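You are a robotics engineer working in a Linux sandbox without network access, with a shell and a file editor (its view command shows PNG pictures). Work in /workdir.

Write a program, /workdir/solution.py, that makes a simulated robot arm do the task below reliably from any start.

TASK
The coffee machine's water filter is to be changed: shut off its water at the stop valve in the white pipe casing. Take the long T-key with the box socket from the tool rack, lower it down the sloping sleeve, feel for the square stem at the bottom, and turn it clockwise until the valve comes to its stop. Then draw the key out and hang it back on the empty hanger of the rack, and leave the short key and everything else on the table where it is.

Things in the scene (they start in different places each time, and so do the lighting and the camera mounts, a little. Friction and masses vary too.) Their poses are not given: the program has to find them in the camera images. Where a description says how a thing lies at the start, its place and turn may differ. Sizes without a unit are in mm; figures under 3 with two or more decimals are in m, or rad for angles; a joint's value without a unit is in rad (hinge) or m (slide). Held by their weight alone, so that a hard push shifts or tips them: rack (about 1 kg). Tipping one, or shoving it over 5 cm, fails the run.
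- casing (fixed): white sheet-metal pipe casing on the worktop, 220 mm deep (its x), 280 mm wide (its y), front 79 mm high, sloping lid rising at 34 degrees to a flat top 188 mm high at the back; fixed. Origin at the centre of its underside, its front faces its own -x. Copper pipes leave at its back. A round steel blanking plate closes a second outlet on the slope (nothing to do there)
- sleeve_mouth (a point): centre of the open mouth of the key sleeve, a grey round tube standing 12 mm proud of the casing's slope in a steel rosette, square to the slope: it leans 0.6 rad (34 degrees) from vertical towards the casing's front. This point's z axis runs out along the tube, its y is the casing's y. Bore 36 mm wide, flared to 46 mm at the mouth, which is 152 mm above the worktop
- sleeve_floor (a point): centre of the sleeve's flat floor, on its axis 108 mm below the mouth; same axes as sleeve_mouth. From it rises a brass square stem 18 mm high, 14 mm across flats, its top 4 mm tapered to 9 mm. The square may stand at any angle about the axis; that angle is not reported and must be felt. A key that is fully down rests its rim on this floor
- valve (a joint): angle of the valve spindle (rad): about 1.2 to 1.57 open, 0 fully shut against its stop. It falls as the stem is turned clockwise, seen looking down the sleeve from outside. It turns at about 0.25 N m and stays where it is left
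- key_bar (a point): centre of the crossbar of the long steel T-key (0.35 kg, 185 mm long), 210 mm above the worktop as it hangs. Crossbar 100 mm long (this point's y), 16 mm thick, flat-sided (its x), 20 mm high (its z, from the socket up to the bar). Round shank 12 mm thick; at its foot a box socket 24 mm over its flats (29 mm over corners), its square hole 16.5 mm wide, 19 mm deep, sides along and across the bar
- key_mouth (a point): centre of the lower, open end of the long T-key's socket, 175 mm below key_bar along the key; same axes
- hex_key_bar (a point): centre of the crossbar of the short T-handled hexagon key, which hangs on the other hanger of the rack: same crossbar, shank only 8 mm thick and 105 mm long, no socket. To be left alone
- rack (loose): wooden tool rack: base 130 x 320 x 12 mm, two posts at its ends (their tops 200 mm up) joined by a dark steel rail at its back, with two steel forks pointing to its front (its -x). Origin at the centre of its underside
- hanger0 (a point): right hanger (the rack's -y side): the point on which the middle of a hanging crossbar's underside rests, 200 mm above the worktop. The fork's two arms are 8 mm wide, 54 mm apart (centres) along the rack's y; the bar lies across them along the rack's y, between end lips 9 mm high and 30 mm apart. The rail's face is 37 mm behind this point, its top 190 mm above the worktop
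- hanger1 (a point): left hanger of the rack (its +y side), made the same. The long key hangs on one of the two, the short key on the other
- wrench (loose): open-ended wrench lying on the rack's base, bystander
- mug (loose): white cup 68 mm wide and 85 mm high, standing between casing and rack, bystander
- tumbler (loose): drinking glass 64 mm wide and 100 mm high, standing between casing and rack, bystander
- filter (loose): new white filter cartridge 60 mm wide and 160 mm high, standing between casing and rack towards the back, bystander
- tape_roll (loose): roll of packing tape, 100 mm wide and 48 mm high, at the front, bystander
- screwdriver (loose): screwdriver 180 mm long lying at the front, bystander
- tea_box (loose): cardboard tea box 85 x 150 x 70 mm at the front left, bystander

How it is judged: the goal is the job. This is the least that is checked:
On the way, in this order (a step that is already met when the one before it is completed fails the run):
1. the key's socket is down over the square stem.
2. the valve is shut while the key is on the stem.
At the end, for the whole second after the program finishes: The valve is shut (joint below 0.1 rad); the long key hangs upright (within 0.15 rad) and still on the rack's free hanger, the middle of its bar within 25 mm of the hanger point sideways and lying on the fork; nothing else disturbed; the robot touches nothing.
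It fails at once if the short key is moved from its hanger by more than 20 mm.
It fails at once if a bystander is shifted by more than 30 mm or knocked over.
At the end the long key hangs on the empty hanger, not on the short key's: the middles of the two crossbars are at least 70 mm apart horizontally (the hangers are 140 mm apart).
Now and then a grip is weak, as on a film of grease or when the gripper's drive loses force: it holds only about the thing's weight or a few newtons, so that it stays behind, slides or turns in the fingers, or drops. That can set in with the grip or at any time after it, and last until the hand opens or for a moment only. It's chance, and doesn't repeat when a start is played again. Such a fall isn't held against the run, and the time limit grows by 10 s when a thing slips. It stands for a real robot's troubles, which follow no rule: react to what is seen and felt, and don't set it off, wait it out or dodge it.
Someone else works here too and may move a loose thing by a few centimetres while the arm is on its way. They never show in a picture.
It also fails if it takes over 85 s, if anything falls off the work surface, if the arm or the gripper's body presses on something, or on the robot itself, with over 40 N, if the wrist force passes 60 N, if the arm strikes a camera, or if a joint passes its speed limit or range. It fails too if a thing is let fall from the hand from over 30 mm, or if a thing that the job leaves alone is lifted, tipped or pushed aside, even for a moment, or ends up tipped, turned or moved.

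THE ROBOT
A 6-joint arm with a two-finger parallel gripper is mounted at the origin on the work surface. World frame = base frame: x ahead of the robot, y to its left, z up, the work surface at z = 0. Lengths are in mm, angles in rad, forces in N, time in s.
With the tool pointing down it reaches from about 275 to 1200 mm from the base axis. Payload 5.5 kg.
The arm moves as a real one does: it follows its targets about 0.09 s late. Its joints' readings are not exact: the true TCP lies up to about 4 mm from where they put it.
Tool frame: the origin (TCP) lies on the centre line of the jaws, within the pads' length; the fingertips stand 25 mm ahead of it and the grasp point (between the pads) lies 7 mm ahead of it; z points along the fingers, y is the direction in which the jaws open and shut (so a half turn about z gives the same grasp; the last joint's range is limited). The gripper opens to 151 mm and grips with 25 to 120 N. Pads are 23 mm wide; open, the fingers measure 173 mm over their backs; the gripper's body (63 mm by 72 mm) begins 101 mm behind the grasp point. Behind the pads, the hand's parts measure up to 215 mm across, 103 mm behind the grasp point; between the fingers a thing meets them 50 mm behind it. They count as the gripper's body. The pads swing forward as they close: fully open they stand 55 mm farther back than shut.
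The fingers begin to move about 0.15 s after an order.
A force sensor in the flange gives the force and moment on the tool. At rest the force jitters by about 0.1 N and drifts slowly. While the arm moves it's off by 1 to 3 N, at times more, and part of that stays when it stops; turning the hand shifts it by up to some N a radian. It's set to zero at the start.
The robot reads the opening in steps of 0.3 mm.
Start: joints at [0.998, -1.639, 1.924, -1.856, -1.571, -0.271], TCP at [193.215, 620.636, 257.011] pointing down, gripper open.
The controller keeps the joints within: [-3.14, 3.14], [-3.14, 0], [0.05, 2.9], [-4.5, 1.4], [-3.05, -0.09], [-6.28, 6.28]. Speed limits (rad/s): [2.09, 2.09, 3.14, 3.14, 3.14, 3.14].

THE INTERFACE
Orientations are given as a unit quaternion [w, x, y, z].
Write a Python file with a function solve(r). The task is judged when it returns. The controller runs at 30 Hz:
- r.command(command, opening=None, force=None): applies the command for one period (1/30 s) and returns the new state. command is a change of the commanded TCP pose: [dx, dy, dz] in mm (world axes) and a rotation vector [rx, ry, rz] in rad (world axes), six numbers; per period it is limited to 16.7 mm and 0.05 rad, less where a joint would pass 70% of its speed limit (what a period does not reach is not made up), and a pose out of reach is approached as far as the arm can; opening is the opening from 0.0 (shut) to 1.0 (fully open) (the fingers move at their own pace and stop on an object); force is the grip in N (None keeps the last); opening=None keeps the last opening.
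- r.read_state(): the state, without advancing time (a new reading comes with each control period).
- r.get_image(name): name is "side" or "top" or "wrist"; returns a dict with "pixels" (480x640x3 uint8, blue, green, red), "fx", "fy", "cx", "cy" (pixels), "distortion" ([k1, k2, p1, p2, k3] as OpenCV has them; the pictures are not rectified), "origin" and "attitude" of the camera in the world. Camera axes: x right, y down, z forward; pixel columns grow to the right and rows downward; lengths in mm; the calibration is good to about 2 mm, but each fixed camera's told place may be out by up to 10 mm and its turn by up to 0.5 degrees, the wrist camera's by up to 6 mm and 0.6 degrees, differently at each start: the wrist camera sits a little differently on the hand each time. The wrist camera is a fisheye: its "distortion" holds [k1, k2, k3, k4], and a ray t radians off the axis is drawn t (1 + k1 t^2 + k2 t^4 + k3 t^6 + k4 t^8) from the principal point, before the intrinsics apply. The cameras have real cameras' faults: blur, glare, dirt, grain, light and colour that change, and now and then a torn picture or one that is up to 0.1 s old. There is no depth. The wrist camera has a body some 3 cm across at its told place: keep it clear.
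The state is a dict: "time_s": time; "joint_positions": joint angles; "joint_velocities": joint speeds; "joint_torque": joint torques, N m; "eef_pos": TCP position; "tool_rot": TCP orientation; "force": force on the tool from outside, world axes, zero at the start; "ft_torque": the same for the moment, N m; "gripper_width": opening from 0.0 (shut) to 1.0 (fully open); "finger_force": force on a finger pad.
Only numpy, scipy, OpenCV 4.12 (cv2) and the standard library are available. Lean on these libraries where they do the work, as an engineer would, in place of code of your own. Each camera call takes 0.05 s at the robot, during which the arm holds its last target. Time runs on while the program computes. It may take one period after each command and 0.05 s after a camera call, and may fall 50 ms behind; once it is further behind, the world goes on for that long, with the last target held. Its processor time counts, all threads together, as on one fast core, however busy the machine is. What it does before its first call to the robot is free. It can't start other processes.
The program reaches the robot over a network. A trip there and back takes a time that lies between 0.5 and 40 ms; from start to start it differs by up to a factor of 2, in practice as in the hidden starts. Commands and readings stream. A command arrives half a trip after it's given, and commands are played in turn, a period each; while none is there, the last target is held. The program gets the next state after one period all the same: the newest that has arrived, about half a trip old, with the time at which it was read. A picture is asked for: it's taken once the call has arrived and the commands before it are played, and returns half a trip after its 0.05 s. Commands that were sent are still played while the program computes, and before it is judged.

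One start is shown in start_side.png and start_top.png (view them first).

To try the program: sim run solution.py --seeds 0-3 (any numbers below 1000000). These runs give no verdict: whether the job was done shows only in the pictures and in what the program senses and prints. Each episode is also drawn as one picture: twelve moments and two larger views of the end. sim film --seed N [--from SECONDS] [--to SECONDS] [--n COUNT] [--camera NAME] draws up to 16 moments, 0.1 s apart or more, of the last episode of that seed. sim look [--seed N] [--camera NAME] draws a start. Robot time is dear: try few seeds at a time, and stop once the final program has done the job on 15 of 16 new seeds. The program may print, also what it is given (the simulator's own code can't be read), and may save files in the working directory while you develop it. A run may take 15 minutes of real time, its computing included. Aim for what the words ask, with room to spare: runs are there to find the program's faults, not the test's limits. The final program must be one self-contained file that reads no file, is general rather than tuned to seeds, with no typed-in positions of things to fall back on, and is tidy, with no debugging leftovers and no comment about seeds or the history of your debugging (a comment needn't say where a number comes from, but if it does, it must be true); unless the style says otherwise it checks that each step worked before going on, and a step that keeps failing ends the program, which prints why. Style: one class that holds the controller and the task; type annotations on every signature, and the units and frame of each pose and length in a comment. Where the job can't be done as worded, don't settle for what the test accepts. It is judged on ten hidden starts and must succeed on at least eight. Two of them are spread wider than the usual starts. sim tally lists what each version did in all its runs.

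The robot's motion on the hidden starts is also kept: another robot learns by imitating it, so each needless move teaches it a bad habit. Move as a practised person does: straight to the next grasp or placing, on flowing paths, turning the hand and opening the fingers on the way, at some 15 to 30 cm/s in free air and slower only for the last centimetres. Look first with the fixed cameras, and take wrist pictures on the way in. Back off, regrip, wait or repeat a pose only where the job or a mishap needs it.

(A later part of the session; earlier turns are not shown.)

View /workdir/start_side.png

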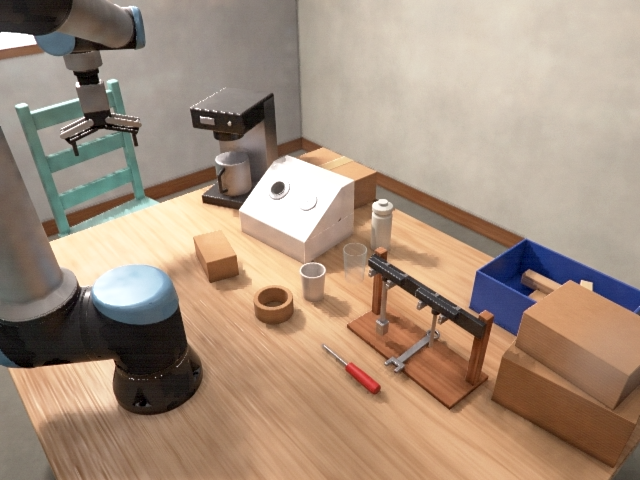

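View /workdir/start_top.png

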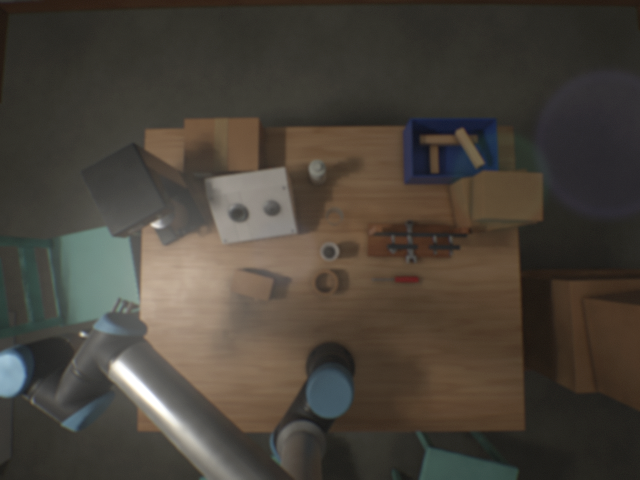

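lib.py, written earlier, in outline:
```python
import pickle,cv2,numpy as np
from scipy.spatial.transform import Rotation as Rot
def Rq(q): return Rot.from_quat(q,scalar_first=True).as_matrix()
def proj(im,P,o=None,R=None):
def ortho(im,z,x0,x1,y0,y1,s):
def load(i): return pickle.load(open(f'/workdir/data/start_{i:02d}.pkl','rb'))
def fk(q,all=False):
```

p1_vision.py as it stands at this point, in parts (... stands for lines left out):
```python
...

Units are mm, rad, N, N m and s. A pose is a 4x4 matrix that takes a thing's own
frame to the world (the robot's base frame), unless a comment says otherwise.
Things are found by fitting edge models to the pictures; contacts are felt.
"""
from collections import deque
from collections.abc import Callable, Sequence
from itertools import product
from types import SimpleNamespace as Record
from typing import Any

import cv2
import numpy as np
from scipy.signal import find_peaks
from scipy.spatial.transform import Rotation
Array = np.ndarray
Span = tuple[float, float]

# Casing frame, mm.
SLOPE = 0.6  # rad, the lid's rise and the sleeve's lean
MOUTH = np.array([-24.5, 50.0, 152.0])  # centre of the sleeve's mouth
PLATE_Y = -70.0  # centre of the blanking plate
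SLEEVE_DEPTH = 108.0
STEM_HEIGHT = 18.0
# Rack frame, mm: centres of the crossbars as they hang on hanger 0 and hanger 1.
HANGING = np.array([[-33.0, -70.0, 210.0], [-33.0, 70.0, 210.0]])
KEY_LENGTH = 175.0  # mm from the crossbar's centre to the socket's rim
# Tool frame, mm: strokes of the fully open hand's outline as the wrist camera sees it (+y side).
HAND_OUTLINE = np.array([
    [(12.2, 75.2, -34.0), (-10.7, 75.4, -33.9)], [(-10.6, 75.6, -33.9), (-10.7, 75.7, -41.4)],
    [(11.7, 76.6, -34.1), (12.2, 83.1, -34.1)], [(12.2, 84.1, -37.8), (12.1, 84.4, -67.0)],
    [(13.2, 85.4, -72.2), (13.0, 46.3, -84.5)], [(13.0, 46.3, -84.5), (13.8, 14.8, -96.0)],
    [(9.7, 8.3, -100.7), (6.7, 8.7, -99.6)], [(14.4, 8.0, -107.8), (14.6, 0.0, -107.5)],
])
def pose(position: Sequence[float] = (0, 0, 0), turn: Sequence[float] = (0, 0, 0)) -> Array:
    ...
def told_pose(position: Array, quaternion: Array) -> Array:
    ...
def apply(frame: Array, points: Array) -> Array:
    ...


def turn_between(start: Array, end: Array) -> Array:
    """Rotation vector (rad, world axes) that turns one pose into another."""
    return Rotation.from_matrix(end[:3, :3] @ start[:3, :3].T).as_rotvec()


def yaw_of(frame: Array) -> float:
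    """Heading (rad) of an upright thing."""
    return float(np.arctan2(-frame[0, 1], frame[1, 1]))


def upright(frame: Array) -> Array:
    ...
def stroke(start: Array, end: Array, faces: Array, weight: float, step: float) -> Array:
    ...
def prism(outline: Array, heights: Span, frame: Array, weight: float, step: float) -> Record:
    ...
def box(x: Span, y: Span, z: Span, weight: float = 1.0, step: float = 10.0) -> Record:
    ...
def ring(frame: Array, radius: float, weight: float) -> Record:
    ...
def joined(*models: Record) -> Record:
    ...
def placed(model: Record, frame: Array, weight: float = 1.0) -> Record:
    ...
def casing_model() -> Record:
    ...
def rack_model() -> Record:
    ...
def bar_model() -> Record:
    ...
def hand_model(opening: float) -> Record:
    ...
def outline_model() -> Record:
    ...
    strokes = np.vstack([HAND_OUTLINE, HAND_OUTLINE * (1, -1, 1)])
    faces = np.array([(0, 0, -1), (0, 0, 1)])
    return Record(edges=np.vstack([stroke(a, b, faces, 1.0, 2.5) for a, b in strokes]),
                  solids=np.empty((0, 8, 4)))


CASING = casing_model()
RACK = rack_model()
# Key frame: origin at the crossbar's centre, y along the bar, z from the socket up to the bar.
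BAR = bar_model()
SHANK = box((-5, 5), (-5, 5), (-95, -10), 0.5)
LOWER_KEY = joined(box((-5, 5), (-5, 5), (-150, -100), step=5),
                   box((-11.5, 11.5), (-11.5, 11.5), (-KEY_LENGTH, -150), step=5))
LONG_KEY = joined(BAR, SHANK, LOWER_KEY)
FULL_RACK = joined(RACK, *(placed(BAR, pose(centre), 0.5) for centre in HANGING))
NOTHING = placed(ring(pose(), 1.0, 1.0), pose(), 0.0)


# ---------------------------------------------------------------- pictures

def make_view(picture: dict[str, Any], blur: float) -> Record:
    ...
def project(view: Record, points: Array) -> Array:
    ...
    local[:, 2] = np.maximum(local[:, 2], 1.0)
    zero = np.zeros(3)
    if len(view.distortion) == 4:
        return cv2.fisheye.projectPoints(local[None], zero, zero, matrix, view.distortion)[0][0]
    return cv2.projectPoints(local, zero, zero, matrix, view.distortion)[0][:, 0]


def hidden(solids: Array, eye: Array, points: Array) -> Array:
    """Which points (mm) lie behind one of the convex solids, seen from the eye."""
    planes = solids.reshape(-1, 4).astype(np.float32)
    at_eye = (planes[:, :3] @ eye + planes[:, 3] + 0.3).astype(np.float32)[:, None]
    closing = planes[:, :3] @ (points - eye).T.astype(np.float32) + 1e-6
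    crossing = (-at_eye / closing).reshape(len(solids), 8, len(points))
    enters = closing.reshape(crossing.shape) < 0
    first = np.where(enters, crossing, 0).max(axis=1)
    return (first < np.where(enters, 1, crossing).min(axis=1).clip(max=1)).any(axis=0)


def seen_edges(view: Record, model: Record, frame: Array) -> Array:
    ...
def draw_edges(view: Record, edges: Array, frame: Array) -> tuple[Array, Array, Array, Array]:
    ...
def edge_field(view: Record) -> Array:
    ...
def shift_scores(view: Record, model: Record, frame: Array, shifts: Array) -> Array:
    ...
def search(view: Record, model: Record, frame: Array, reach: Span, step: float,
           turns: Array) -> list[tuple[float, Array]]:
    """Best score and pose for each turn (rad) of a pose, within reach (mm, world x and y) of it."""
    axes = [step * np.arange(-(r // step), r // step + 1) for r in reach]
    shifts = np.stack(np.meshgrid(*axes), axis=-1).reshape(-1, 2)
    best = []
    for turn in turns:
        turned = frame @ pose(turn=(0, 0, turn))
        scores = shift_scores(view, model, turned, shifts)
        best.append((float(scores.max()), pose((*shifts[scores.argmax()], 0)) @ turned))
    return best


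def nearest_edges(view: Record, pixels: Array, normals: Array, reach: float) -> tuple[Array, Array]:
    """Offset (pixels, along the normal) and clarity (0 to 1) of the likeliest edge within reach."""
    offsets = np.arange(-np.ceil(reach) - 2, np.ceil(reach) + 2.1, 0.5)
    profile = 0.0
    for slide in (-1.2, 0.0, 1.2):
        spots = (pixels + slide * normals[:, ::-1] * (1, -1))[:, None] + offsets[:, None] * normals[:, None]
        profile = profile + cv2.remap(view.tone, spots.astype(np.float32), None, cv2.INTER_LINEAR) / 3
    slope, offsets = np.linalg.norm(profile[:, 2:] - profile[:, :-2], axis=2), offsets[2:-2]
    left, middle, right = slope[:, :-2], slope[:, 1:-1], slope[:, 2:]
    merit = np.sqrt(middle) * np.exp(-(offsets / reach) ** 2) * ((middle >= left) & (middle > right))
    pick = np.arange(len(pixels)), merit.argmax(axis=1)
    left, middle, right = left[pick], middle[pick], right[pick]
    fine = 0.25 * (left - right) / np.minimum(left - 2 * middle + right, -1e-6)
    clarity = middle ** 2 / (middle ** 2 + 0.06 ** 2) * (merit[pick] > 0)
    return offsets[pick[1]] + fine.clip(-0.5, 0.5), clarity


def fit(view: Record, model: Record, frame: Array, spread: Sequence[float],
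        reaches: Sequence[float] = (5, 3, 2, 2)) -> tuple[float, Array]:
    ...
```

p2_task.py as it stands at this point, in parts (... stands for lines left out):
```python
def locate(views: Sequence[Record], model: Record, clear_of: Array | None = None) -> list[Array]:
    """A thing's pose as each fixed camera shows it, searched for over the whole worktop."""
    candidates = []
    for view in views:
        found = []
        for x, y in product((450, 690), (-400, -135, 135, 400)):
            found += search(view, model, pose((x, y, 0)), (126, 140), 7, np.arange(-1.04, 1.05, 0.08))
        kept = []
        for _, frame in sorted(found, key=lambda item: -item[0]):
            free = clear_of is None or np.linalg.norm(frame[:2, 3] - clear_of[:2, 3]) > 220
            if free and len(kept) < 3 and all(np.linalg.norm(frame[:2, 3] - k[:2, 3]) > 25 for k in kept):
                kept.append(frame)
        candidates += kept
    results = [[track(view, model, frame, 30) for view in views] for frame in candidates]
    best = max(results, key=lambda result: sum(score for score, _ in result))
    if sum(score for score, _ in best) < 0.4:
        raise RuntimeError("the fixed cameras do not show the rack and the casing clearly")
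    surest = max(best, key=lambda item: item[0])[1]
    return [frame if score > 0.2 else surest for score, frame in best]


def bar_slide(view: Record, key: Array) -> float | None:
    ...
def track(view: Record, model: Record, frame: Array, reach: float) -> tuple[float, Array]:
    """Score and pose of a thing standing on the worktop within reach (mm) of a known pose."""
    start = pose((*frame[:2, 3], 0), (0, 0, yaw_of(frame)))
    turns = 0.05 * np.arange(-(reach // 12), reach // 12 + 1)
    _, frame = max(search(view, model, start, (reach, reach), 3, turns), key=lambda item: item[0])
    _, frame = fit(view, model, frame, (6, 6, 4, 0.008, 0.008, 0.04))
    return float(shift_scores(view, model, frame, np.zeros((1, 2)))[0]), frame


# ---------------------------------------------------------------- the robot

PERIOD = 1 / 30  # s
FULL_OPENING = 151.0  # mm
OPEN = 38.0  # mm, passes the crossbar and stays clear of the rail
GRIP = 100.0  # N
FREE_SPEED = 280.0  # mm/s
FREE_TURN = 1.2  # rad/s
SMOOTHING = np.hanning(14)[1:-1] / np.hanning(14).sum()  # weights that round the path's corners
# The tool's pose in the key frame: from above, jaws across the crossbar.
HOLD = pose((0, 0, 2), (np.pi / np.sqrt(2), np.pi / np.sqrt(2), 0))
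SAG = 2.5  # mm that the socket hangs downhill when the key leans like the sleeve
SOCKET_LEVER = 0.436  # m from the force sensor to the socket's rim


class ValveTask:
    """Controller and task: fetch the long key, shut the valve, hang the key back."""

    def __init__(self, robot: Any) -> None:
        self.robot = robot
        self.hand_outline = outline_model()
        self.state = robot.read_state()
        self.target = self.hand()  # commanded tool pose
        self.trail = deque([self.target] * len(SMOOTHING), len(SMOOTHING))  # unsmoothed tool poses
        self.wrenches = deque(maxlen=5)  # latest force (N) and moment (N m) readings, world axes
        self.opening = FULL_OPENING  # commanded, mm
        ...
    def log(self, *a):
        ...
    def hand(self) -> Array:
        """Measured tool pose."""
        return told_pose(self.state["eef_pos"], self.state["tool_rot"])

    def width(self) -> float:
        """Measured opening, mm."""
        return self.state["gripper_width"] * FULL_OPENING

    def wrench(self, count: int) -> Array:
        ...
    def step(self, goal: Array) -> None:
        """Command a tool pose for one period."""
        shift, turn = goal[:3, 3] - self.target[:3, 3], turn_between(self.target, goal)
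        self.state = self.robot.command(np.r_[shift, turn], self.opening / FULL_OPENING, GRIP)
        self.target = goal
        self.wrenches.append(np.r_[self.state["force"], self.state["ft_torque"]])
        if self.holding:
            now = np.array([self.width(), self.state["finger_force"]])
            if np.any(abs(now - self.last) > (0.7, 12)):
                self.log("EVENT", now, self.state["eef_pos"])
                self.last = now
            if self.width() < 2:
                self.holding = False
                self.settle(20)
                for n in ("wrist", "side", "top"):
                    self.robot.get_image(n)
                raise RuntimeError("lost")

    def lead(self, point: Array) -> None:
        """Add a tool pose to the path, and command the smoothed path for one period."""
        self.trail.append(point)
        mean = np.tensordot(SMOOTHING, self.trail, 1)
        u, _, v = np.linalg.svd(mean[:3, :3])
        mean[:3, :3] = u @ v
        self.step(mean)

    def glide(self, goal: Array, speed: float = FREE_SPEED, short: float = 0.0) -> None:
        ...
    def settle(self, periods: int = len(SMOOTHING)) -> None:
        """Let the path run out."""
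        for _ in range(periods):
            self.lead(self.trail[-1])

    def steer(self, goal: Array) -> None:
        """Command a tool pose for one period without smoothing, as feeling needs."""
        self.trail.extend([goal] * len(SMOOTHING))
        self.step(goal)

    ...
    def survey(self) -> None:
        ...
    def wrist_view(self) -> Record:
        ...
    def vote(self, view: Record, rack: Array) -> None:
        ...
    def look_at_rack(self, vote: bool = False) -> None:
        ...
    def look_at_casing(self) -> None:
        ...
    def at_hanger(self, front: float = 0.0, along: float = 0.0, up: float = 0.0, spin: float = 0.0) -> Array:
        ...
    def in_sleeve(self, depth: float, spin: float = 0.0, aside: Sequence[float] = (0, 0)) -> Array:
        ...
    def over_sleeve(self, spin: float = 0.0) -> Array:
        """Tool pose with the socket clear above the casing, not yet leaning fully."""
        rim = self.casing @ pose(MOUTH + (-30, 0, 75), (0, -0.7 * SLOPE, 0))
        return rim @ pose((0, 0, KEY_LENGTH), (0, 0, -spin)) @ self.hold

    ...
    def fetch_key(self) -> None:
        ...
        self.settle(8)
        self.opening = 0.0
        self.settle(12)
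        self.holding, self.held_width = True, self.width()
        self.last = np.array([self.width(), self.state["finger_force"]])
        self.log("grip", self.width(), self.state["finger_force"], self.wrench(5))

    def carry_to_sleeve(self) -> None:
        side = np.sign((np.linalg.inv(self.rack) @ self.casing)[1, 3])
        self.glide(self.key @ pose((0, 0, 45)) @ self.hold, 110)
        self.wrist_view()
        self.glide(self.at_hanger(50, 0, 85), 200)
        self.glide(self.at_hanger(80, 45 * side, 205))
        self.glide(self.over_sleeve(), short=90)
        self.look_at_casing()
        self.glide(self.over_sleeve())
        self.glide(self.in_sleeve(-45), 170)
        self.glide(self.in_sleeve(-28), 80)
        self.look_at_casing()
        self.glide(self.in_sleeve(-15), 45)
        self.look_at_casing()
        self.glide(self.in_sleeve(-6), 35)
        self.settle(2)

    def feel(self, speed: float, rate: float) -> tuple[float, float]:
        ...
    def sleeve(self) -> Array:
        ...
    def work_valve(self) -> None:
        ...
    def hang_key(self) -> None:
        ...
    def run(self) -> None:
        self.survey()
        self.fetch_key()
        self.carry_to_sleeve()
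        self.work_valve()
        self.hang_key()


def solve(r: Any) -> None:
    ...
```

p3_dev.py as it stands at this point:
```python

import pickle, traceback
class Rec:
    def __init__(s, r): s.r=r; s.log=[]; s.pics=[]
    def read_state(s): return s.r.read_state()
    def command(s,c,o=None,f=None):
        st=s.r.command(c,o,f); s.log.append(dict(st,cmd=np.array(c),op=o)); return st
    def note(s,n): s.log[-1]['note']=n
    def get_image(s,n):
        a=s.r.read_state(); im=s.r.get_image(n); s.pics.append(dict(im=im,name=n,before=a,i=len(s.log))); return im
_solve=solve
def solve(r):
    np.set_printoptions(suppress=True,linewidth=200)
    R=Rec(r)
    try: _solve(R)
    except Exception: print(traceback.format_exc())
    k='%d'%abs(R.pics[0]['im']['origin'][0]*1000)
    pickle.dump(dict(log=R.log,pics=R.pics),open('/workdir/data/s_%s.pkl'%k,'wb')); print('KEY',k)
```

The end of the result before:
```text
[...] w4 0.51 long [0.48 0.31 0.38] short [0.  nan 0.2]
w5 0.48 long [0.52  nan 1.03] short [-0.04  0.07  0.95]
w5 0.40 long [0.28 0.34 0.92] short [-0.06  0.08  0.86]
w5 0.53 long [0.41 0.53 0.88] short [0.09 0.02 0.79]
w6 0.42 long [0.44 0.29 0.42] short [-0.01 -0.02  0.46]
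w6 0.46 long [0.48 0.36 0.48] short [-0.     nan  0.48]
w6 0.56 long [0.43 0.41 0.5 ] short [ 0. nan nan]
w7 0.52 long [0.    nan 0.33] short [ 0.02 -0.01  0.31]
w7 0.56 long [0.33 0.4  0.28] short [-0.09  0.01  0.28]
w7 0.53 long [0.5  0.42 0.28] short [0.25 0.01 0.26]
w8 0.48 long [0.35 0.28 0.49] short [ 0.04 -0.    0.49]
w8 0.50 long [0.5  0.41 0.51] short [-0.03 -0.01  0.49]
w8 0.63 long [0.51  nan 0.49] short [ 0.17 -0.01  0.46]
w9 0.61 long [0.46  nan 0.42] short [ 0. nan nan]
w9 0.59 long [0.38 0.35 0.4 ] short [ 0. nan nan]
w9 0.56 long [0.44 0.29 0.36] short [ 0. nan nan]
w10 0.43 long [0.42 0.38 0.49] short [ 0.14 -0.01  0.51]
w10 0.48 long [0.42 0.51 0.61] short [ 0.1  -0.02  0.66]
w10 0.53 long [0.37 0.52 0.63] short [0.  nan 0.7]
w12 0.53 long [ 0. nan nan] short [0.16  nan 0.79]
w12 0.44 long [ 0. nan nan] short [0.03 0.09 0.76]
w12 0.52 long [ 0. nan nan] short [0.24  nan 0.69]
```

```bash
cd /workdir; python3 - <<'E'
t=open('p1_vision.py').read()
a=t.index("SHANK = box");b=t.index("FULL_RACK =")
t=t[:a]+'''SOCKET = box((-11.5, 11.5), (-11.5, 11.5), (-KEY_LENGTH, -148), step=4)
LONG_KEY = joined(BAR, box((-6, 6), (-6, 6), (-148, -10), 0.5), SOCKET)
'''+t[b:]
t=t.replace("STEM_HEIGHT = 18.0\n","")
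open('p1_vision.py','w').write(t)
E
cat > p2_task.py <<'E'


def match(view: Record, model: Record, frame: Array) -> float:
    """How well (at most 1) the model's edges match the picture at a pose."""
    return float(shift_scores(view, model, frame, np.zeros((1, 2)))[0])


def track(view: Record, model: Record, frame: Array, reach: float) -> tuple[float, Array]:
    """Score and pose of a thing standing on the worktop within reach (mm) of a known pose."""
    start = pose((*frame[:2, 3], 0), (0, 0, yaw_of(frame)))
    turns = 0.05 * np.arange(-(reach // 14), reach // 14 + 1)
    _, frame = search(view, model, start, (reach, reach), max(3.0, reach / 18), turns)[0]
    _, frame = fit(view, model, frame, (6, 6, 4, 0.008, 0.008, 0.04))
    return match(view, model, frame), frame


def locate(views: Sequence[Record], model: Record, clear_of: Array | None = None) -> list[Array]:
    """A thing's pose as each fixed camera shows it, searched for over the worktop ahead of the robot."""
    results = []
    for view in views:
        found = []
        for x, y in product((440, 680), (-400, -135, 135, 400)):
            found += search(view, model, pose((x, y, 0)), (120, 136), 8, np.arange(-1.04, 1.05, 0.08))
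        kept = []
        for _, frame in sorted(found, key=lambda item: -item[0]):
            free = clear_of is None or apart(frame, clear_of) > 220
            if free and len(kept) < 3 and all(apart(frame, other) > 25 for other in kept):
                kept.append(frame)
        results += [[track(each, model, frame, 33) for each in views] for frame in kept]
        best = max(results, key=lambda result: sum(score for score, _ in result))
        if min(score for score, _ in best) > 0.27:
            break
    top_score, surest = max(best, key=lambda item: item[0])
    if top_score < 0.25:
        raise RuntimeError("the fixed cameras do not show the rack and the casing")
    return [frame if score > 0.2 else surest for score, frame in best]


def socket_signs(view: Record, rack: Array, hanger: int) -> tuple[float, float, float]:
    """Signs of a socket under a hanger: how well its edges match, how much redder the rack's base is
    than that spot (NaN if either is hidden), and how red the base is."""
    centre = HANGING[hanger]
    model = joined(SOCKET, placed(FULL_RACK, pose(-centre), 0))
    edges, _ = search(view, model, rack @ pose(centre), (3, 3), 1, [0.0])[0]
    eye = apply(np.linalg.inv(rack), view.camera[:3, 3])
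    solids = np.vstack([FULL_RACK.solids, view.screen.solids @ rack])
    spot = centre + list(product((-6, 0, 6), (-6, 0, 6), range(-170, -151, 6)))
    base = np.array(list(product(range(-55, 56, 10), np.sign(centre[1]) * np.arange(30, 131, 10), [12.5])))
    redness = []
    for points, least in ((spot, 22), (base, 12)):
        points = points[~hidden(solids, eye, points)]
        if len(points) < least:
            return edges, np.nan, np.nan
        tones = sample(view, project(view, apply(rack, points))[None])[0]
        redness.append(float(np.median(tones[:, 2] - tones[:, 1])))
    return edges, redness[1] - redness[0], redness[1]


def bar_slide(view: Record, key: Array, expected: float) -> float | None:
    """How far (mm along the shank, up positive) the held crossbar lies from a key pose,
    judged by its far end, which shows between the fingers."""
    slides = np.arange(-26, 16, 0.5)
    points = np.array([(x, -49.2, 9.5 + slide) for slide in slides for x in (-4, -2, 0, 2)])
    profile = sample(view, project(view, apply(key, points)).reshape(len(slides), -1, 2))
    contrast = np.median(np.linalg.norm(profile[4:] - profile[:-4], axis=2), axis=1)
    ends = slides[2 + find_peaks(contrast, height=max(0.14, 0.35 * contrast.max()))[0]]
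    unmoved = ends[np.abs(ends - expected) <= 2.5]
    return next(map(float, [*unmoved, *ends]), None)


# ---------------------------------------------------------------- the robot

PERIOD = 1 / 30  # s
FULL_OPENING = 151.0  # mm
OPEN = 38.0  # mm: passes the crossbar and stays clear of the rail
GRIP = 100.0  # N
FREE_SPEED = 280.0  # mm/s
FREE_TURN = 1.2  # rad/s
SMOOTHING = np.hanning(14)[1:-1] / np.hanning(14).sum()  # weights that round a path's corners
WRIST_BACK = 374.0  # mm from the TCP back to the wrist's centre
WRIST_OFFSET = 174.2  # mm: the wrist's centre can come no closer to the base axis
HOLD = pose((0, 0, 2), (np.pi / np.sqrt(2), np.pi / np.sqrt(2), 0))  # tool pose in the key frame
SAG = 2.5  # mm that the socket hangs downhill when the key leans like the sleeve
SOCKET_LEVER = 0.436  # m from the force sensor to the socket's rim
RESTING_LEAN = 0.15  # rad that the key leans off the sleeve's axis when left in it
ATTEMPTS = 5


def wrist_radius(tool: Array) -> float:
    """Distance (mm) of the wrist's centre from the base axis at a tool pose."""
    return float(np.linalg.norm(tool[:2, 3] - WRIST_BACK * tool[:2, 2]))


def base_angle(tool: Array) -> float:
    """Angle (rad) of the arm's first joint at a tool pose."""
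    x, y = tool[:2, 3] - WRIST_BACK * tool[:2, 2]
    return float(np.arctan2(y, x) - np.arcsin(min(1.0, WRIST_OFFSET / wrist_radius(tool))))


class ValveTask:
    """Controller and task: fetch the long key, shut the valve, hang the key back.

    A mishap raises InterruptedError; the job then goes on from where the key is.
    What cannot be mended raises RuntimeError.
    """

    def __init__(self, robot: Any) -> None:
        self.robot = robot
        self.state = robot.read_state()
        self.target = self.hand()  # commanded tool pose
        self.trail = deque([self.target] * len(SMOOTHING), len(SMOOTHING))  # tool poses before smoothing
        self.wrenches = deque(maxlen=6)  # latest readings of force (N) and moment (N m), world axes
        self.opening = FULL_OPENING  # commanded, mm
        self.told_mount = self.mount = pose()  # wrist camera in the tool frame: as told, as measured
        # The scene.
        self.rack = self.casing = self.key = pose()  # poses; the key's is where it was last seen resting
        self.evidence = 0.0  # for the long key's being on hanger 1 rather than on hanger 0
        self.half_turn = 0.0  # rad, 0 or pi: which way round the hand works at the rack
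        # The grip.
        self.holding = self.weak = False
        self.feeble_periods = 0
        self.held_width = 0.0  # mm
        self.slide = 0.0  # mm that the key has slid along its shank in the fingers, up positive
        self.doubt = 0.0  # mm that it may have slid out since it was last seen
        # The key in the sleeve.
        self.inserted = self.shut = self.stop_felt = False
        self.depth = 0.0  # mm of the socket's rim below the mouth
        self.spin = 0.0  # rad, clockwise, from the bar lying along the casing's y
        self.aside = np.zeros(2)  # mm off the axis, sleeve's x and y
        self.centring = None  # mm still to move away from the bore's wall, once that has been touched
        self.relief = 0.0  # rad less lean at the mouth, to keep the wrist off the base axis
        self.tare = np.zeros(6)  # force (N) and moment (N m) without contact, world axes, at full lean

    # ------------------------------------------------------------ sensing

    def hand(self) -> Array:
        """Measured tool pose."""
        return told_pose(self.state["eef_pos"], self.state["tool_rot"])

    def width(self) -> float:
        """Measured opening, mm."""
        return self.state["gripper_width"] * FULL_OPENING

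    def wrench(self, count: int) -> Array:
        """Mean of the latest readings of force (N) and moment (N m), world axes."""
        return np.mean(list(self.wrenches)[-count:], axis=0)

    def watch_grip(self) -> None:
        """Notice a key that is lost, weakly held, or has moved in the fingers."""
        width = self.width()
        if width < 4:
            self.holding = False
            raise InterruptedError("the key has left the fingers")
        feeble = self.state["finger_force"] < GRIP / 3 or width > 17
        self.feeble_periods = self.feeble_periods + 1 if feeble else 0
        self.weak |= self.feeble_periods > 4
        if abs(width - self.held_width) > 0.7:
            self.held_width, self.doubt = width, 10.0

    # ------------------------------------------------------------ moving

    def step(self, goal: Array) -> None:
        """Command a tool pose for one period."""
        shift, turn = goal[:3, 3] - self.target[:3, 3], turn_between(self.target, goal)
        self.state = self.robot.command(np.r_[shift, turn], self.opening / FULL_OPENING, GRIP)
        self.target = goal
        self.wrenches.append(np.r_[self.state["force"], self.state["ft_torque"]])
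        if self.holding:
            self.watch_grip()

    def lead(self, point: Array) -> None:
        """Add a tool pose to the path, and command the smoothed path for one period."""
        self.trail.append(point)
        mean = np.tensordot(SMOOTHING, self.trail, 1)
        u, _, v = np.linalg.svd(mean[:3, :3])
        mean[:3, :3] = u @ v
        self.step(mean)

    def glide(self, goal: Array, speed: float = FREE_SPEED, short: float = 0.0) -> None:
        """Head for a tool pose at speed mm/s, up to short mm before it. The next move flows on from there."""
        while True:
            here = self.trail[-1]
            shift, turn = goal[:3, 3] - here[:3, 3], turn_between(here, goal)
            distance, angle = np.linalg.norm(shift), np.linalg.norm(turn)
            if distance < short or distance + 100 * angle < 0.01:
                return
            swing = abs(base_angle(advanced(here, shift / 100, turn / 100)) - base_angle(here)) * 100
            time = max(distance / speed, angle / FREE_TURN, swing / 1.1, (swing + angle) / 1.8)
            periods = np.ceil(time / PERIOD)
            self.lead(advanced(here, shift / periods, turn / periods))

    def settle(self, periods: int = len(SMOOTHING)) -> None:
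        """Let the path run out."""
        for _ in range(periods):
            self.lead(self.trail[-1])

    def steer(self, goal: Array) -> None:
        """Command a tool pose for one period without smoothing, as feeling needs."""
        self.trail.extend([goal] * len(SMOOTHING))
        self.step(goal)

    def grasp(self) -> None:
        """Come down over the crossbar of the resting key and close on it."""
        self.glide(self.key @ HOLD, 80)
        self.settle(6)
        self.opening = 0.0
        for _ in range(30):
            self.settle(1)
            if self.state["finger_force"] > 0.8 * GRIP:
                break
        self.settle(1)
        if self.state["finger_force"] < GRIP / 2 or not 8 < self.width() < 17:
            raise InterruptedError("the fingers have no firm hold of the crossbar")
        self.holding, self.weak, self.feeble_periods = True, False, 0
        self.held_width, self.slide, self.doubt = self.width(), 0.0, 0.0

    def release(self, opening: float = OPEN) -> None:
        """Open the fingers (mm) until they are clear of the crossbar."""
        self.holding, self.opening, self.slide = False, opening, 0.0
        for _ in range(25):
            self.settle(1)
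            if self.width() > 22:
                return
        raise RuntimeError("the fingers do not open")

    # ------------------------------------------------------------ places

    @property
    def hanger(self) -> int:
        """The long key's hanger."""
        return int(self.evidence > 0)

    def hold(self) -> Array:
        """Tool pose in the key frame, as the key now lies in the fingers."""
        return pose((0, 0, -self.slide)) @ HOLD

    def at_hanger(self, front: float = 0.0, toward: float = 0.0, up: float = 0.0) -> Array:
        """Tool pose with the key off its hanging place: mm to the rack's front, along it toward the casing, up."""
        side = np.sign((np.linalg.inv(self.rack) @ self.casing)[1, 3])
        place = HANGING[self.hanger] + (-front, side * toward, up)
        return self.rack @ pose(place, (0, 0, self.half_turn)) @ self.hold()

    def sleeve(self) -> Array:
        """Pose of the sleeve's mouth, z out along the tube."""
        return self.casing @ pose(MOUTH, (0, -SLOPE, 0))

    def key_in_sleeve(self, depth: float, lean: float = 0.0) -> Array:
        """Key pose with the socket's rim depth mm below the mouth, leaning lean rad further than usual."""
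        lean -= self.relief * np.interp(depth, (20, 85), (1, 0))
        rim = self.sleeve() @ pose((self.aside[0] + SAG, self.aside[1], -depth), (0, -lean, 0))
        return rim @ pose((0, 0, KEY_LENGTH), (0, 0, -self.spin))

    def in_sleeve(self, depth: float, lean: float = 0.0) -> Array:
        """Tool pose that holds the key so (mm, rad)."""
        return self.key_in_sleeve(depth, lean) @ self.hold()

    def over_sleeve(self) -> Array:
        """Tool pose with the socket clear above the casing, not yet leaning fully."""
        rim = self.casing @ pose(MOUTH + (-30, 0, 75), (0, -0.7 * (SLOPE - self.relief), 0))
        return rim @ pose((0, 0, KEY_LENGTH), (0, 0, -self.spin)) @ self.hold()

    # ------------------------------------------------------------ looking

    def survey(self) -> None:
        """Find casing and rack with the fixed cameras."""
        top, side = (make_view(self.robot.get_image(name), 0.8) for name in ("top", "side"))
        casings = locate((top, side), CASING)
        side.screen = placed(CASING, casings[1], 0)
        racks = locate((top, side), FULL_RACK, casings[0])
        self.casing, self.rack = upright(casings[0]), upright(racks[0])
        signs = [socket_signs(side, racks[1], hanger) for hanger in (0, 1)]
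        edges, paler, _ = np.nan_to_num(np.subtract(signs[1], signs[0]))
        self.evidence = float(np.clip(edges + 1.5 * paler, -0.35, 0.35))

    def calibrate(self) -> None:
        """Measure the wrist camera's place on the hand from the open fingers in its picture."""
        view = make_view(self.robot.get_image("wrist"), 0.7)
        self.told_mount = view.camera = np.linalg.inv(self.hand()) @ view.camera
        fits = [fit(view, OUTLINE, pose(start), (3, 3, 3, 0.005, 0.005, 0.005), (5, 4, 3, 2, 2))
                for start in product((-4, 0, 4), repeat=3)]
        share, offset = max(fits, key=lambda item: item[0])
        if share < 0.5:
            raise RuntimeError("the wrist camera does not show the fingers")
        self.mount = np.linalg.inv(offset) @ self.told_mount

    def wrist_view(self) -> Record:
        """A wrist picture, with what hand and key hide in it. It also shows how the held key lies."""
        view = make_view(self.robot.get_image("wrist"), 0.7)
        hand = view.camera @ np.linalg.inv(self.told_mount)
        view.camera = hand @ self.mount
        view.screen = placed(hand_model(self.width()), hand, 0)
        if self.holding:
            slide = bar_slide(view, hand @ np.linalg.inv(HOLD), self.slide)
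            if slide is not None and slide < self.slide + 3:  # in free air a key only slides out
                if self.doubt or slide < self.slide - 2.5:
                    self.depth += self.slide - slide
                    self.slide = slide
                self.doubt = 0.0
            view.screen = joined(view.screen, placed(LONG_KEY, hand @ np.linalg.inv(self.hold()), 0))
        return view

    def look_at_rack(self, reach: float = 45.0) -> Record | None:
        """Find the rack within reach mm of where it was; gives the picture if that worked."""
        view = self.wrist_view()
        short_bar = placed(BAR, pose(HANGING[1 - self.hanger]), 0.5)
        score, rack = track(view, joined(RACK, short_bar) if self.holding else FULL_RACK, self.rack, reach)
        if score < 0.33:
            return None
        view.rack = rack
        self.rack = upright(rack @ pose(HANGING[self.hanger])) @ pose(-HANGING[self.hanger])
        self.rack[2, 3] = np.clip(self.rack[2, 3], -3, 3)
        return view

    def look_for_socket(self) -> None:
        """Find the rack, and weigh under which hanger the socket covers the red of its base."""
        view = self.look_at_rack(80)
        for hanger in (0, 1) if view else ():
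            sight = view.camera[:3, 3] - apply(view.rack, HANGING[hanger] - (0, 0, KEY_LENGTH))
            _, paler, red = socket_signs(view, view.rack, hanger)
            if red > 0.12 and np.linalg.norm(sight[:2]) < 0.8 * sight[2]:
                self.evidence += (2 * hanger - 1) * float(np.clip(2 * (paler / red - 0.25), -0.45, 0.45))

    def look_at_hanger(self) -> Array | None:
        """Pose of the long key's hanging place, if a wrist picture shows the rack."""
        return self.rack @ pose(HANGING[self.hanger]) if self.look_at_rack(60) else None

    def look_at_hanging_key(self) -> Array | None:
        """Pose of the long key on its hanger, if a picture from above shows it there."""
        view = self.look_at_rack()
        if view is None:
            return None
        view.screen = NOTHING
        hanging = self.rack @ pose(HANGING[self.hanger], (0, 0, self.half_turn))
        _, key = search(view, BAR, hanging, (10, 16), 1, np.arange(-0.12, 0.13, 0.04))[0]
        share, key = fit(view, BAR, key, (4, 4, 0.3, 0.002, 0.002, 0.04), (3, 2, 2))
        if share < 0.45:
            return None
        self.key = upright(key)
        return self.key

    def look_at_key_in_sleeve(self) -> Array | None:
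        """Pose of the key left leaning in the sleeve, if a wrist picture shows it."""
        view = self.wrist_view()
        view.screen = NOTHING
        fits = []
        for depth in (SLEEVE_DEPTH - 15, SLEEVE_DEPTH):
            start = self.key_in_sleeve(depth, RESTING_LEAN)
            _, key = search(view, BAR, start, (18, 18), 1.5, np.arange(-0.6, 0.61, 0.06))[0]
            fits.append(fit(view, BAR, key, (5, 5, 4, 0.02, 0.02, 0.05), (4, 3, 2, 2)))
        share, key = max(fits, key=lambda item: item[0])
        if share < 0.45:
            return None
        shank = key[:3, 3] - apply(self.sleeve(), np.array([0, 0, 15 - SLEEVE_DEPTH]))
        lean = Rotation.align_vectors(shank, key[:3, 2])[0].as_rotvec()
        self.key = advanced(key, np.zeros(3), lean)
        return self.key

    def look_at_sleeve(self) -> Array | None:
        """Pose of the sleeve's mouth, if a wrist picture shows the casing."""
        score, casing = track(self.wrist_view(), CASING, self.casing, 42)
        if score < 0.35:
            return None
        self.casing = upright(casing @ pose(MOUTH)) @ pose(-MOUTH)
        return self.sleeve()

    def close_in(self, look: Callable[[], Array | None], place: Callable[[], Array], speed: float,
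                 last: Array | None, what: str) -> None:
        """Go to a tool pose near a thing at speed mm/s, until a look agrees with the one before it."""
        for attempt in range(5):
            self.glide(place(), speed)
            if attempt:
                self.settle(8)
            seen = look()
            if seen is not None and last is not None and apart(seen, last) < 4.5:
                return
            last = seen
        raise RuntimeError(f"the wrist camera does not show {what}")

    # ------------------------------------------------------------ at the rack

    def choose_key(self) -> None:
        """Come in past the rack's front, from where the socket shows, and stop short of the long key."""
        self.opening = OPEN
        self.glide(self.rack @ pose((-150, 60, 320)) @ HOLD)
        self.look_for_socket()
        self.glide(self.at_hanger(front=55, up=100))
        self.look_for_socket()
        for y in (-70, -30, -110):
            if abs(self.evidence) > 0.5:
                return
            self.glide(self.rack @ pose((-140, y, 300)) @ HOLD)
            self.settle()
            self.look_for_socket()
        if abs(self.evidence) < 0.3:
            raise RuntimeError("cannot tell the long key from the short one")

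    def take_from_rack(self) -> None:
        """Grasp the hanging key and lift it off the fork."""
        self.key = self.at_hanger() @ np.linalg.inv(HOLD)
        self.glide(self.at_hanger(up=80), 220)
        self.glide(self.at_hanger(up=58), 130)
        self.close_in(self.look_at_hanging_key, lambda: self.key @ pose((0, 0, 42)) @ HOLD, 65,
                      self.look_at_hanging_key(), "the long key on its hanger")
        self.grasp()
        self.glide(self.key @ pose((0, 0, 45)) @ HOLD, 110)
        self.wrist_view()
        if self.weak or self.slide < -4:
            self.put_on_fork()
            raise InterruptedError("the key slid as it was lifted")

    def put_on_fork(self) -> None:
        """Lower the key from just above its hanger until the fork carries it, and let go."""
        for _ in range(3):
            self.glide(self.at_hanger(up=9 + self.doubt), 55)
            self.settle(6)
            free, up = self.wrench(4)[2], self.target[2, 3] - self.at_hanger()[2, 3]
            while self.wrench(1)[2] - free < 2.5 and up > -7:
                up -= np.interp(up - self.doubt, (3, 10), (8, 30)) * PERIOD
                self.steer(self.at_hanger(up=up))
            if up < 5 + self.doubt or self.weak:
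                self.glide(self.at_hanger(up=up + 0.8), 10)
                self.release()
                return
            self.glide(self.at_hanger(up=28), 60)
            self.settle()
            self.look_at_rack()
        raise RuntimeError("the key does not go down between the fork's lips")

    def hang_key(self) -> None:
        """Carry the key from the sleeve's mouth to the empty hanger and leave it there."""
        self.glide(self.over_sleeve(), 220)
        self.half_turn = 0.0
        if np.linalg.norm(turn_between(self.trail[-1], self.at_hanger())) > 2:
            self.half_turn = np.pi
        self.close_in(self.look_at_hanger, lambda: self.at_hanger(85, 45, 205), FREE_SPEED, None, "the rack")
        self.glide(self.at_hanger(65, 10, 120), 240)
        self.glide(self.at_hanger(45, 0, 55), 180)
        self.close_in(self.look_at_hanger, lambda: self.at_hanger(up=30), 110, self.look_at_hanger(), "the hanger")
        self.put_on_fork()

    def leave_key(self) -> None:
        """Rise from the key and see that it hangs on its hanger."""
        self.glide(pose((0, 0, 65)) @ self.trail[-1], 160)
        self.settle()
        for _ in range(3):
            key = self.look_at_hanging_key()
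            if key is not None and apart(key, self.at_hanger()) < 15:
                return
        raise InterruptedError("the key does not lie well on its hanger")

    # ------------------------------------------------------------ in the sleeve

    def feel(self, speed: float, rate: float) -> tuple[float, float]:
        """One period of advancing (mm/s) and turning clockwise (rad/s), yielding to side loads on the socket.

        Gives the force against the advance (N) and the moment against the turn (N m).
        """
        axes = self.sleeve()[:3, :3]
        load = self.wrench(2) - self.tare * self.tare_scale()
        push, moment = load[:3] @ axes[:, 2], load[3:] @ axes
        sideways = np.array([-moment[1], moment[0]]) / SOCKET_LEVER
        size = np.linalg.norm(sideways)
        if size > 0.6:
            self.aside += sideways / size * min(2.5 * (size - 0.6), 12.0) * PERIOD
        if self.centring is not None:
            self.aside += 0.15 * self.centring
            self.centring *= 0.85
        elif size > 0.9 and speed > 0 and self.depth < 80:
            self.centring = 3.0 * sideways / size
        self.depth += speed * PERIOD
        self.spin += rate * PERIOD
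        self.steer(self.in_sleeve(self.depth))
        return float(push), float(moment[2])

    def tare_scale(self) -> Array:
        """Factors on the tare: the moment of the hand's weight grows with the hand's lean."""
        return np.repeat([1.0, np.linalg.norm(self.hand()[:2, 2]) / np.sin(SLOPE)], 3)

    def depth_of(self, tool: Array) -> float:
        """Depth (mm) of the held key's rim below the mouth at a tool pose."""
        frame = np.linalg.inv(self.sleeve()) @ tool @ np.linalg.inv(self.hold())
        return -float(apply(frame, np.array([0, 0, -KEY_LENGTH]))[2])

    def carry_to_sleeve(self) -> None:
        """Take the key out through the fork's front and bring its socket to the sleeve's mouth."""
        self.spin, self.aside, self.centring, self.relief = self.half_turn, np.zeros(2), None, 0.0
        while wrist_radius(self.in_sleeve(-45)) < 225 and self.relief < 0.2:
            self.relief += 0.02
        self.glide(self.at_hanger(50, 0, 85), 200)
        self.glide(self.at_hanger(80, 45, 205))
        self.glide(self.over_sleeve(), short=70)
        self.look_at_sleeve()
        self.glide(self.over_sleeve())
        self.glide(self.in_sleeve(-45), 180)
        self.glide(self.in_sleeve(-28), 85)
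        self.close_in(self.look_at_sleeve, lambda: self.in_sleeve(-15 - self.doubt), 45,
                      self.look_at_sleeve(), "the sleeve")
        self.glide(self.in_sleeve(-6 - self.doubt), 35)
        self.settle(2)
        self.depth, self.tare = self.depth_of(self.target), self.wrench(4) / self.tare_scale()

    def pace(self, depths: Sequence[float], speeds: Sequence[float]) -> float:
        """Speed (mm/s) that a table gives for the depth (mm), slow wherever the socket may really be."""
        return float(np.interp(self.depth + np.linspace(0, self.doubt, 4), depths, speeds).min())

    def lower_key(self) -> None:
        """Lower the socket down the sleeve to just above the stem, slowly through the mouth."""
        push, blocked = 0.0, 0
        while self.depth + self.doubt < 89:
            speed = self.pace((-15, -4, 2, 14, 71, 89), (35, 13, 13, 105, 105, 8))
            push, _ = self.feel(speed * np.interp(push, (3, 7, 15), (1, 0, -0.3)), 0.0)
            self.inserted = self.depth > 35
            blocked += push > 4
            if blocked > 45:
                raise InterruptedError("the socket is blocked on its way down the sleeve")
        if self.doubt:
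            self.wrist_view()

    def seat_key(self) -> None:
        """Press lightly and turn until the socket finds the square, then push it down to the floor."""
        push = rate = 0.0
        touch = None  # depth (mm) at which the socket first met the stem
        for period in range(270):
            entered = self.depth > (97 if touch is None else touch + 7)
            if push > 5 and (self.depth > 103.5 or touch is not None and self.depth > touch + 11):
                return
            if self.depth > SLEEVE_DEPTH + 10 or self.weak:
                break
            if touch is None and push > 3:
                touch = self.depth
            wanted = 0.7 * np.sign(np.sin(period / 2.5)) if entered and touch is not None else 0.8
            rate += 0.4 * (wanted * np.clip((push - 1.2) / 2.5, 0, 1) - rate)
            free = self.pace((95, 98, 102, 105), (7, 16, 16, 7))
            push, _ = self.feel(np.interp(push, (1.2, 3, 14 if entered else 7, 25), (free, 1.6, 0, -6)), rate)
        raise InterruptedError("the socket was not felt to go down over the stem")

    def turn_valve(self) -> None:
        """Turn clockwise to the stop, then take the load off the stem.

        The sensor's zero wanders as the hand turns, so only steps in the moment count:
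        the first is the stem taking up the socket's play, the second is the stop.
        """
        if self.slide < -10:
            raise InterruptedError("the key hangs at the fingertips")
        start, floor, rate = self.spin, self.depth - 1.3, 0.0
        idle = float((self.wrench(6) - self.tare)[3:] @ self.sleeve()[:3, 2])  # N m
        readings = [(start - 0.12, idle)]
        engaged = None  # spin (rad) at which the stem began to turn
        while True:
            turned = 0.0 if engaged is None else self.spin - engaged
            if self.weak or turned > 1.85 or engaged is None and self.spin > start + 0.8:
                raise InterruptedError("the valve's stop was not felt")
            rate = min(rate + 0.15, 0.5 if self.stop_felt else np.interp(turned, (0.9, 1.15), (0.9, 0.5)))
            _, moment = self.feel(-10.0 if self.depth > floor else 0.0, rate)
            earlier = float(np.median([value for spin, value in readings if spin < self.spin - 0.11][-6:]))
            readings.append((self.spin, moment))
            if engaged is None and moment > earlier + 0.12:
                engaged, idle = self.spin, earlier
            if moment > (earlier + 0.13 if turned > 0.35 else idle + 0.45):
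                break
        for _ in range(10):
            self.feel(0.0, -0.75)
        self.shut, self.stop_felt = turned > 0.9 or self.stop_felt, True
        if not self.shut:
            raise InterruptedError("the valve stopped early")

    def draw_key(self) -> None:
        """Draw the key out along the sleeve, turning its bar level once it is off the stem."""
        level, checked = np.pi * round(self.spin / np.pi), not self.inserted
        slide = self.slide
        while self.depth > -10:
            rate = np.clip(5 * (level - self.spin), -1.3, 1.3) * np.interp(self.depth, (70, 83), (1, 0))
            self.feel(np.interp(self.depth, (75, 90, 100, 108), (-130, -60, -45, -20)), rate)
            if self.depth < 60 and not checked:
                checked = True
                self.wrist_view()
                if self.weak or self.slide < min(slide - 4, -8):
                    raise InterruptedError("the key slid as it was drawn out")
            self.inserted &= self.depth > 10
        self.spin = level

    def regrip_in_sleeve(self) -> None:
        """Leave the key resting in the sleeve, if it is still held, and take it afresh."""
        if self.holding:
            push = 0.0
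            while push < 3 and self.depth < SLEEVE_DEPTH - 3:
                push, _ = self.feel(self.pace((70, 88), (70, 8)), 0.0)
            self.depth -= 1.5
            self.glide(self.in_sleeve(self.depth, 0.85 * RESTING_LEAN), 60)
            self.settle(8)
        self.release(55.0)
        self.aside = np.zeros(2)
        self.key = self.key_in_sleeve(SLEEVE_DEPTH - 10, RESTING_LEAN)
        self.glide(self.trail[-1] @ pose((0, 0, -30)), 100)
        self.close_in(self.look_at_key_in_sleeve, lambda: self.key @ pose((0, 0, 50)) @ HOLD, 100, None,
                      "the key in the sleeve")
        self.opening = OPEN
        self.grasp()
        bar = (np.linalg.inv(self.sleeve()) @ self.key)[:2, 1]
        self.spin += (np.arctan2(bar[0], bar[1]) - self.spin + np.pi) % (2 * np.pi) - np.pi
        self.depth = self.depth_of(self.target) - 2
        self.glide(self.in_sleeve(self.depth), 60)
        self.settle(8)
        while self.depth > 86 and not self.shut:
            self.feel(-30.0, 0.0)

    # ------------------------------------------------------------ the job

    def recover(self) -> None:
        """After a mishap, get a fresh grip in the sleeve or stand ready for one at the rack."""
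        self.settle()
        if self.inserted:
            self.regrip_in_sleeve()
            return
        if self.holding:
            self.draw_key()
            self.hang_key()
        self.release()
        self.glide(pose((0, 0, max(0.0, 270 - self.target[2, 3]))) @ self.trail[-1], 150)

    def carry_on(self) -> None:
        """Do what is left of the job."""
        if not self.holding:
            self.take_from_rack()
            if self.shut:
                self.put_on_fork()
            else:
                self.carry_to_sleeve()
        if not self.shut:
            self.lower_key()
            self.seat_key()
            self.turn_valve()
        if self.inserted:
            self.draw_key()
            self.hang_key()
        self.leave_key()

    def run(self) -> None:
        """The whole job."""
        persist(self.survey)
        persist(self.calibrate)
        self.choose_key()
        for attempt in range(ATTEMPTS):
            try:
                if attempt:
                    self.recover()
                self.carry_on()
                print("Done: the valve is at its stop and the key is back on its hanger.")
                return
            except InterruptedError as mishap:
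                print(f"Mishap at {self.state['time_s']:.1f} s: {mishap}.")
        raise RuntimeError(f"{ATTEMPTS} attempts have failed")


def persist(look: Callable[[], None]) -> None:
    """Repeat a look that fails, as one picture may be torn or dazzled."""
    for _ in range(2):
        with suppress(RuntimeError):
            return look()
    return look()


def solve(r: Any) -> None:
    """Do the job; if a step keeps failing, stop and say why."""
    try:
        ValveTask(r).run()
    except RuntimeError as error:
        print(f"Stopped: {error}.")
E
python3 - <<'E'
t=open('p1_vision.py').read()
t=t.replace("from itertools","from contextlib import suppress\nfrom itertools")
t=t.replace('def yaw_of(','''def advanced(frame: Array, shift: Array, turn: Array) -> Array:
    """A pose shifted (mm) and turned about its own origin (rad), both in world axes."""
    result = pose(turn=turn) @ frame
    result[:3, 3] = frame[:3, 3] + shift
    return result


def apart(one: Array, other: Array) -> float:
    """Horizontal distance (mm) between two poses."""
    return float(np.linalg.norm(one[:2, 3] - other[:2, 3]))


def yaw_of(''')
t=t.replace("RACK = rack_model()\n","RACK = rack_model()\nOUTLINE = outline_model()\n")
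t=t.replace('def hidden(','''def sample(view: Record, pixels: Array) -> Array:
    """Log tones (blue, green, red) at a two-dimensional array of pixels."""
    return cv2.remap(view.tone, pixels.astype(np.float32), None, cv2.INTER_LINEAR)


def hidden(''').replace("cv2.remap(view.tone, spots.astype(np.float32), None, cv2.INTER_LINEAR) / 3","sample(view, spots) / 3")
t=t.replace("""within reach (mm, world x and y) of it.\"\"\"""","""within reach (mm, world x and y); best first.\"\"\"""").replace("    return best\n","    return sorted(best, key=lambda item: -item[0])\n")
open('p1_vision.py','w').write(t)
E
cat > p3_dev.py <<'E'

import pickle, traceback
INJECT=None
class Rec:
    def __init__(s, r): s.r=r; s.log=[]; s.pics=[]; s.hook=None
    def read_state(s): return s.r.read_state()
    def command(s,c,o=None,f=None):
        if s.hook: o,f=s.hook(o,f)
        st=s.r.command(c,o,f); s.log.append(dict(st,cmd=np.array(c),op=o)); return st
    def get_image(s,n):
        a=s.r.read_state(); im=s.r.get_image(n); s.pics.append(dict(im=im,name=n,before=a,i=len(s.log))); return im
def _log(self,*a): print("%.2f" % self.state["time_s"], *[np.round(x, 2) if not isinstance(x, str) else x for x in a])
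def _wrap(name,f):
    old=getattr(ValveTask,name)
    def new(self,*a,**k):
        self.phase=name if name[:4] not in('look','feel','watc','wris','gras') else getattr(self,'phase','')
        o=old(self,*a,**k); f(self,o); return o
    setattr(ValveTask,name,new)
def _n(self,o): self.robot.log[-1]['note']=(self.depth,self.spin,*self.aside,*o,0,0)
_wrap('feel',_n)
_pp=lambda n:(lambda s,o:_log(s,' .',n,'None' if o is None else o[:3,3],'slide',s.slide,'hand',s.hand()[:3,3].round()))
for n in('look_at_hanger','look_at_hanging_key','look_at_key_in_sleeve','look_at_sleeve'): _wrap(n,_pp(n))
_wrap('survey',lambda s,o:_log(s,' . survey',s.evidence,s.rack[:2,3],s.casing[:2,3]))
_wrap('look_for_socket',lambda s,o:_log(s,' . evidence',s.evidence,s.rack[:2,3]))
_wrap('choose_key',lambda s,o:_log(s,'chosen',s.evidence))
_wrap('grasp',lambda s,o:_log(s,'grasp',s.width(),s.state['finger_force']))
_wrap('carry_to_sleeve',lambda s,o:_log(s,'mouth slide',s.slide,'relief',s.relief))
_wrap('seat_key',lambda s,o:_log(s,'seated',s.depth,s.spin,s.aside,'wall' if s.centring is not None else ''))
_wrap('turn_valve',lambda s,o:_log(s,'shut',s.spin,s.aside))
_wrap('put_on_fork',lambda s,o:_log(s,'put',s.target[2,3]-s.at_hanger()[2,3]))
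_wrap('leave_key',lambda s,o:_log(s,'left',(np.linalg.inv(s.rack)@s.key)[:2,3]-HANGING[s.hanger][:2],'drift',s.target[:3,3]-s.hand()[:3,3]))
for n in('take_from_rack','lower_key','draw_key','hang_key','regrip_in_sleeve'): _wrap(n,lambda s,o:None)
def _w(s,o):
    now=np.array([s.width(),s.state['finger_force']])
    if np.any(abs(now-getattr(s,'last',now))>(.7,15)): _log(s,'EVENT',s.phase,now,s.state['eef_pos'].round()); s.last=now
    if not hasattr(s,'last'): s.last=now
_wrap('watch_grip',_w)
def solve(r):
    np.set_printoptions(suppress=True,linewidth=200)
    R=Rec(r)
    try:
        T=ValveTask(R)
        if INJECT: R.hook=INJECT(T)
        T.run()
    except RuntimeError as e:
        print('Stopped',e)
        for n in('top','side','wrist'):R.get_image(n)
    except Exception: print(traceback.format_exc())
    k='%d'%abs(R.pics[0]['im']['origin'][0]*1000)
    pickle.dump(dict(log=R.log,pics=R.pics),open('/workdir/data/s_%s.pkl'%k,'wb')); print('KEY',k)
E
cat > go.sh <<'E'
#!/bin/bash
cd /workdir; cat p1_vision.py p2_task.py > solution.py; cat solution.py p3_dev.py $2 > dev.py
sim run dev.py --seeds $1 > run.log; cat run.log >> all.log; python3 -c "
from lib import *
getlog('run.log','run')"; grep -v "  \. \|printed\|KEY\|drawn" run.log | sed 's/peaks.*limit)://'
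E
./go.sh 0,11,12,28
```

```text
seed 0: ran (29.92 s, 0.74 s of it while the program computed)
   {'wrist_N': 14.4, 'joint_speed': 0.5}
    3.12 chosen -1.61
    5.22 grasp 12.06 101.67
    5.42 EVENT take_from_rack [13.74 56.52] [534. 122. 212.]
    5.56 EVENT take_from_rack [12.06 76.39] [533. 122. 217.]
    5.59 EVENT take_from_rack [ 10.65 108.06] [533. 122. 219.]
    7.64 put 6.39
    Mishap at 7.6 s: the key slid as it was lifted.
    10.26 grasp 11.78 102.06
    10.29 EVENT take_from_rack [ 11.78 102.07] [533. 123. 213.]
    13.84 mouth slide 0.0 relief 0.08
    18.48 seated 108.27 0.33 [ 0.76 -0.76] 
    21.61 shut 2.15 [ 1.71 -3.6 ]
    27.70 put -0.17
    28.53 left [ 0. -1.] drift [-0.25  0.02  0.32]
    Done: the valve is at its stop and the key is back on its hanger.
seed 11: ran (26.86 s, 0.76 s of it while the program computed)
   {'wrist_N': 20.36, 'joint_speed': 0.39}
    2.13 chosen 1.2
    4.97 grasp 11.78 102.52
    9.72 mouth slide 0.0 relief 0.0
    14.16 seated 108.65 0.16 [0.21 0.06] 
    17.23 shut 1.97 [ 0.58 -2.39]
    24.64 put -0.17
    25.48 left [-0.12  0.3 ] drift [-0.21 -0.12  0.2 ]
    Done: the valve is at its stop and the key is back on its hanger.
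seed 12: ran (27.77 s, 0.46 s of it while the program computed)
   {'wrist_N': 18.23, 'joint_speed': 0.44}
    4.01 chosen -0.54
    6.12 grasp 11.78 102.11
    10.77 mouth slide 0.0 relief 0.0
    15.20 seated 109.81 0.01 [ 0.23 -0.01] 
    18.00 shut 1.57 [ 0.9  -0.48]
    25.55 put 0.08
    26.38 left [-0.01 -1.14] drift [-0.2   0.16  0.31]
    Done: the valve is at its stop and the key is back on its hanger.
seed 28: ran (27.53 s, 0.45 s of it while the program computed)
   {'wrist_N': 18.56, 'joint_speed': 0.43}
    2.81 chosen -0.8
    4.97 grasp 12.06 101.69
    8.78 mouth slide 0.0 relief 0.0
    14.64 seated 111.1 0.95 [ 1.78 -1.51] 
    17.77 shut 2.77 [ 1.03 -4.47]
    25.31 put -3.38
    26.14 left [-0.17  0.31] drift [-0.25 -0.01  0.33]
    Done: the valve is at its stop and the key is back on its hanger.
4 run
```

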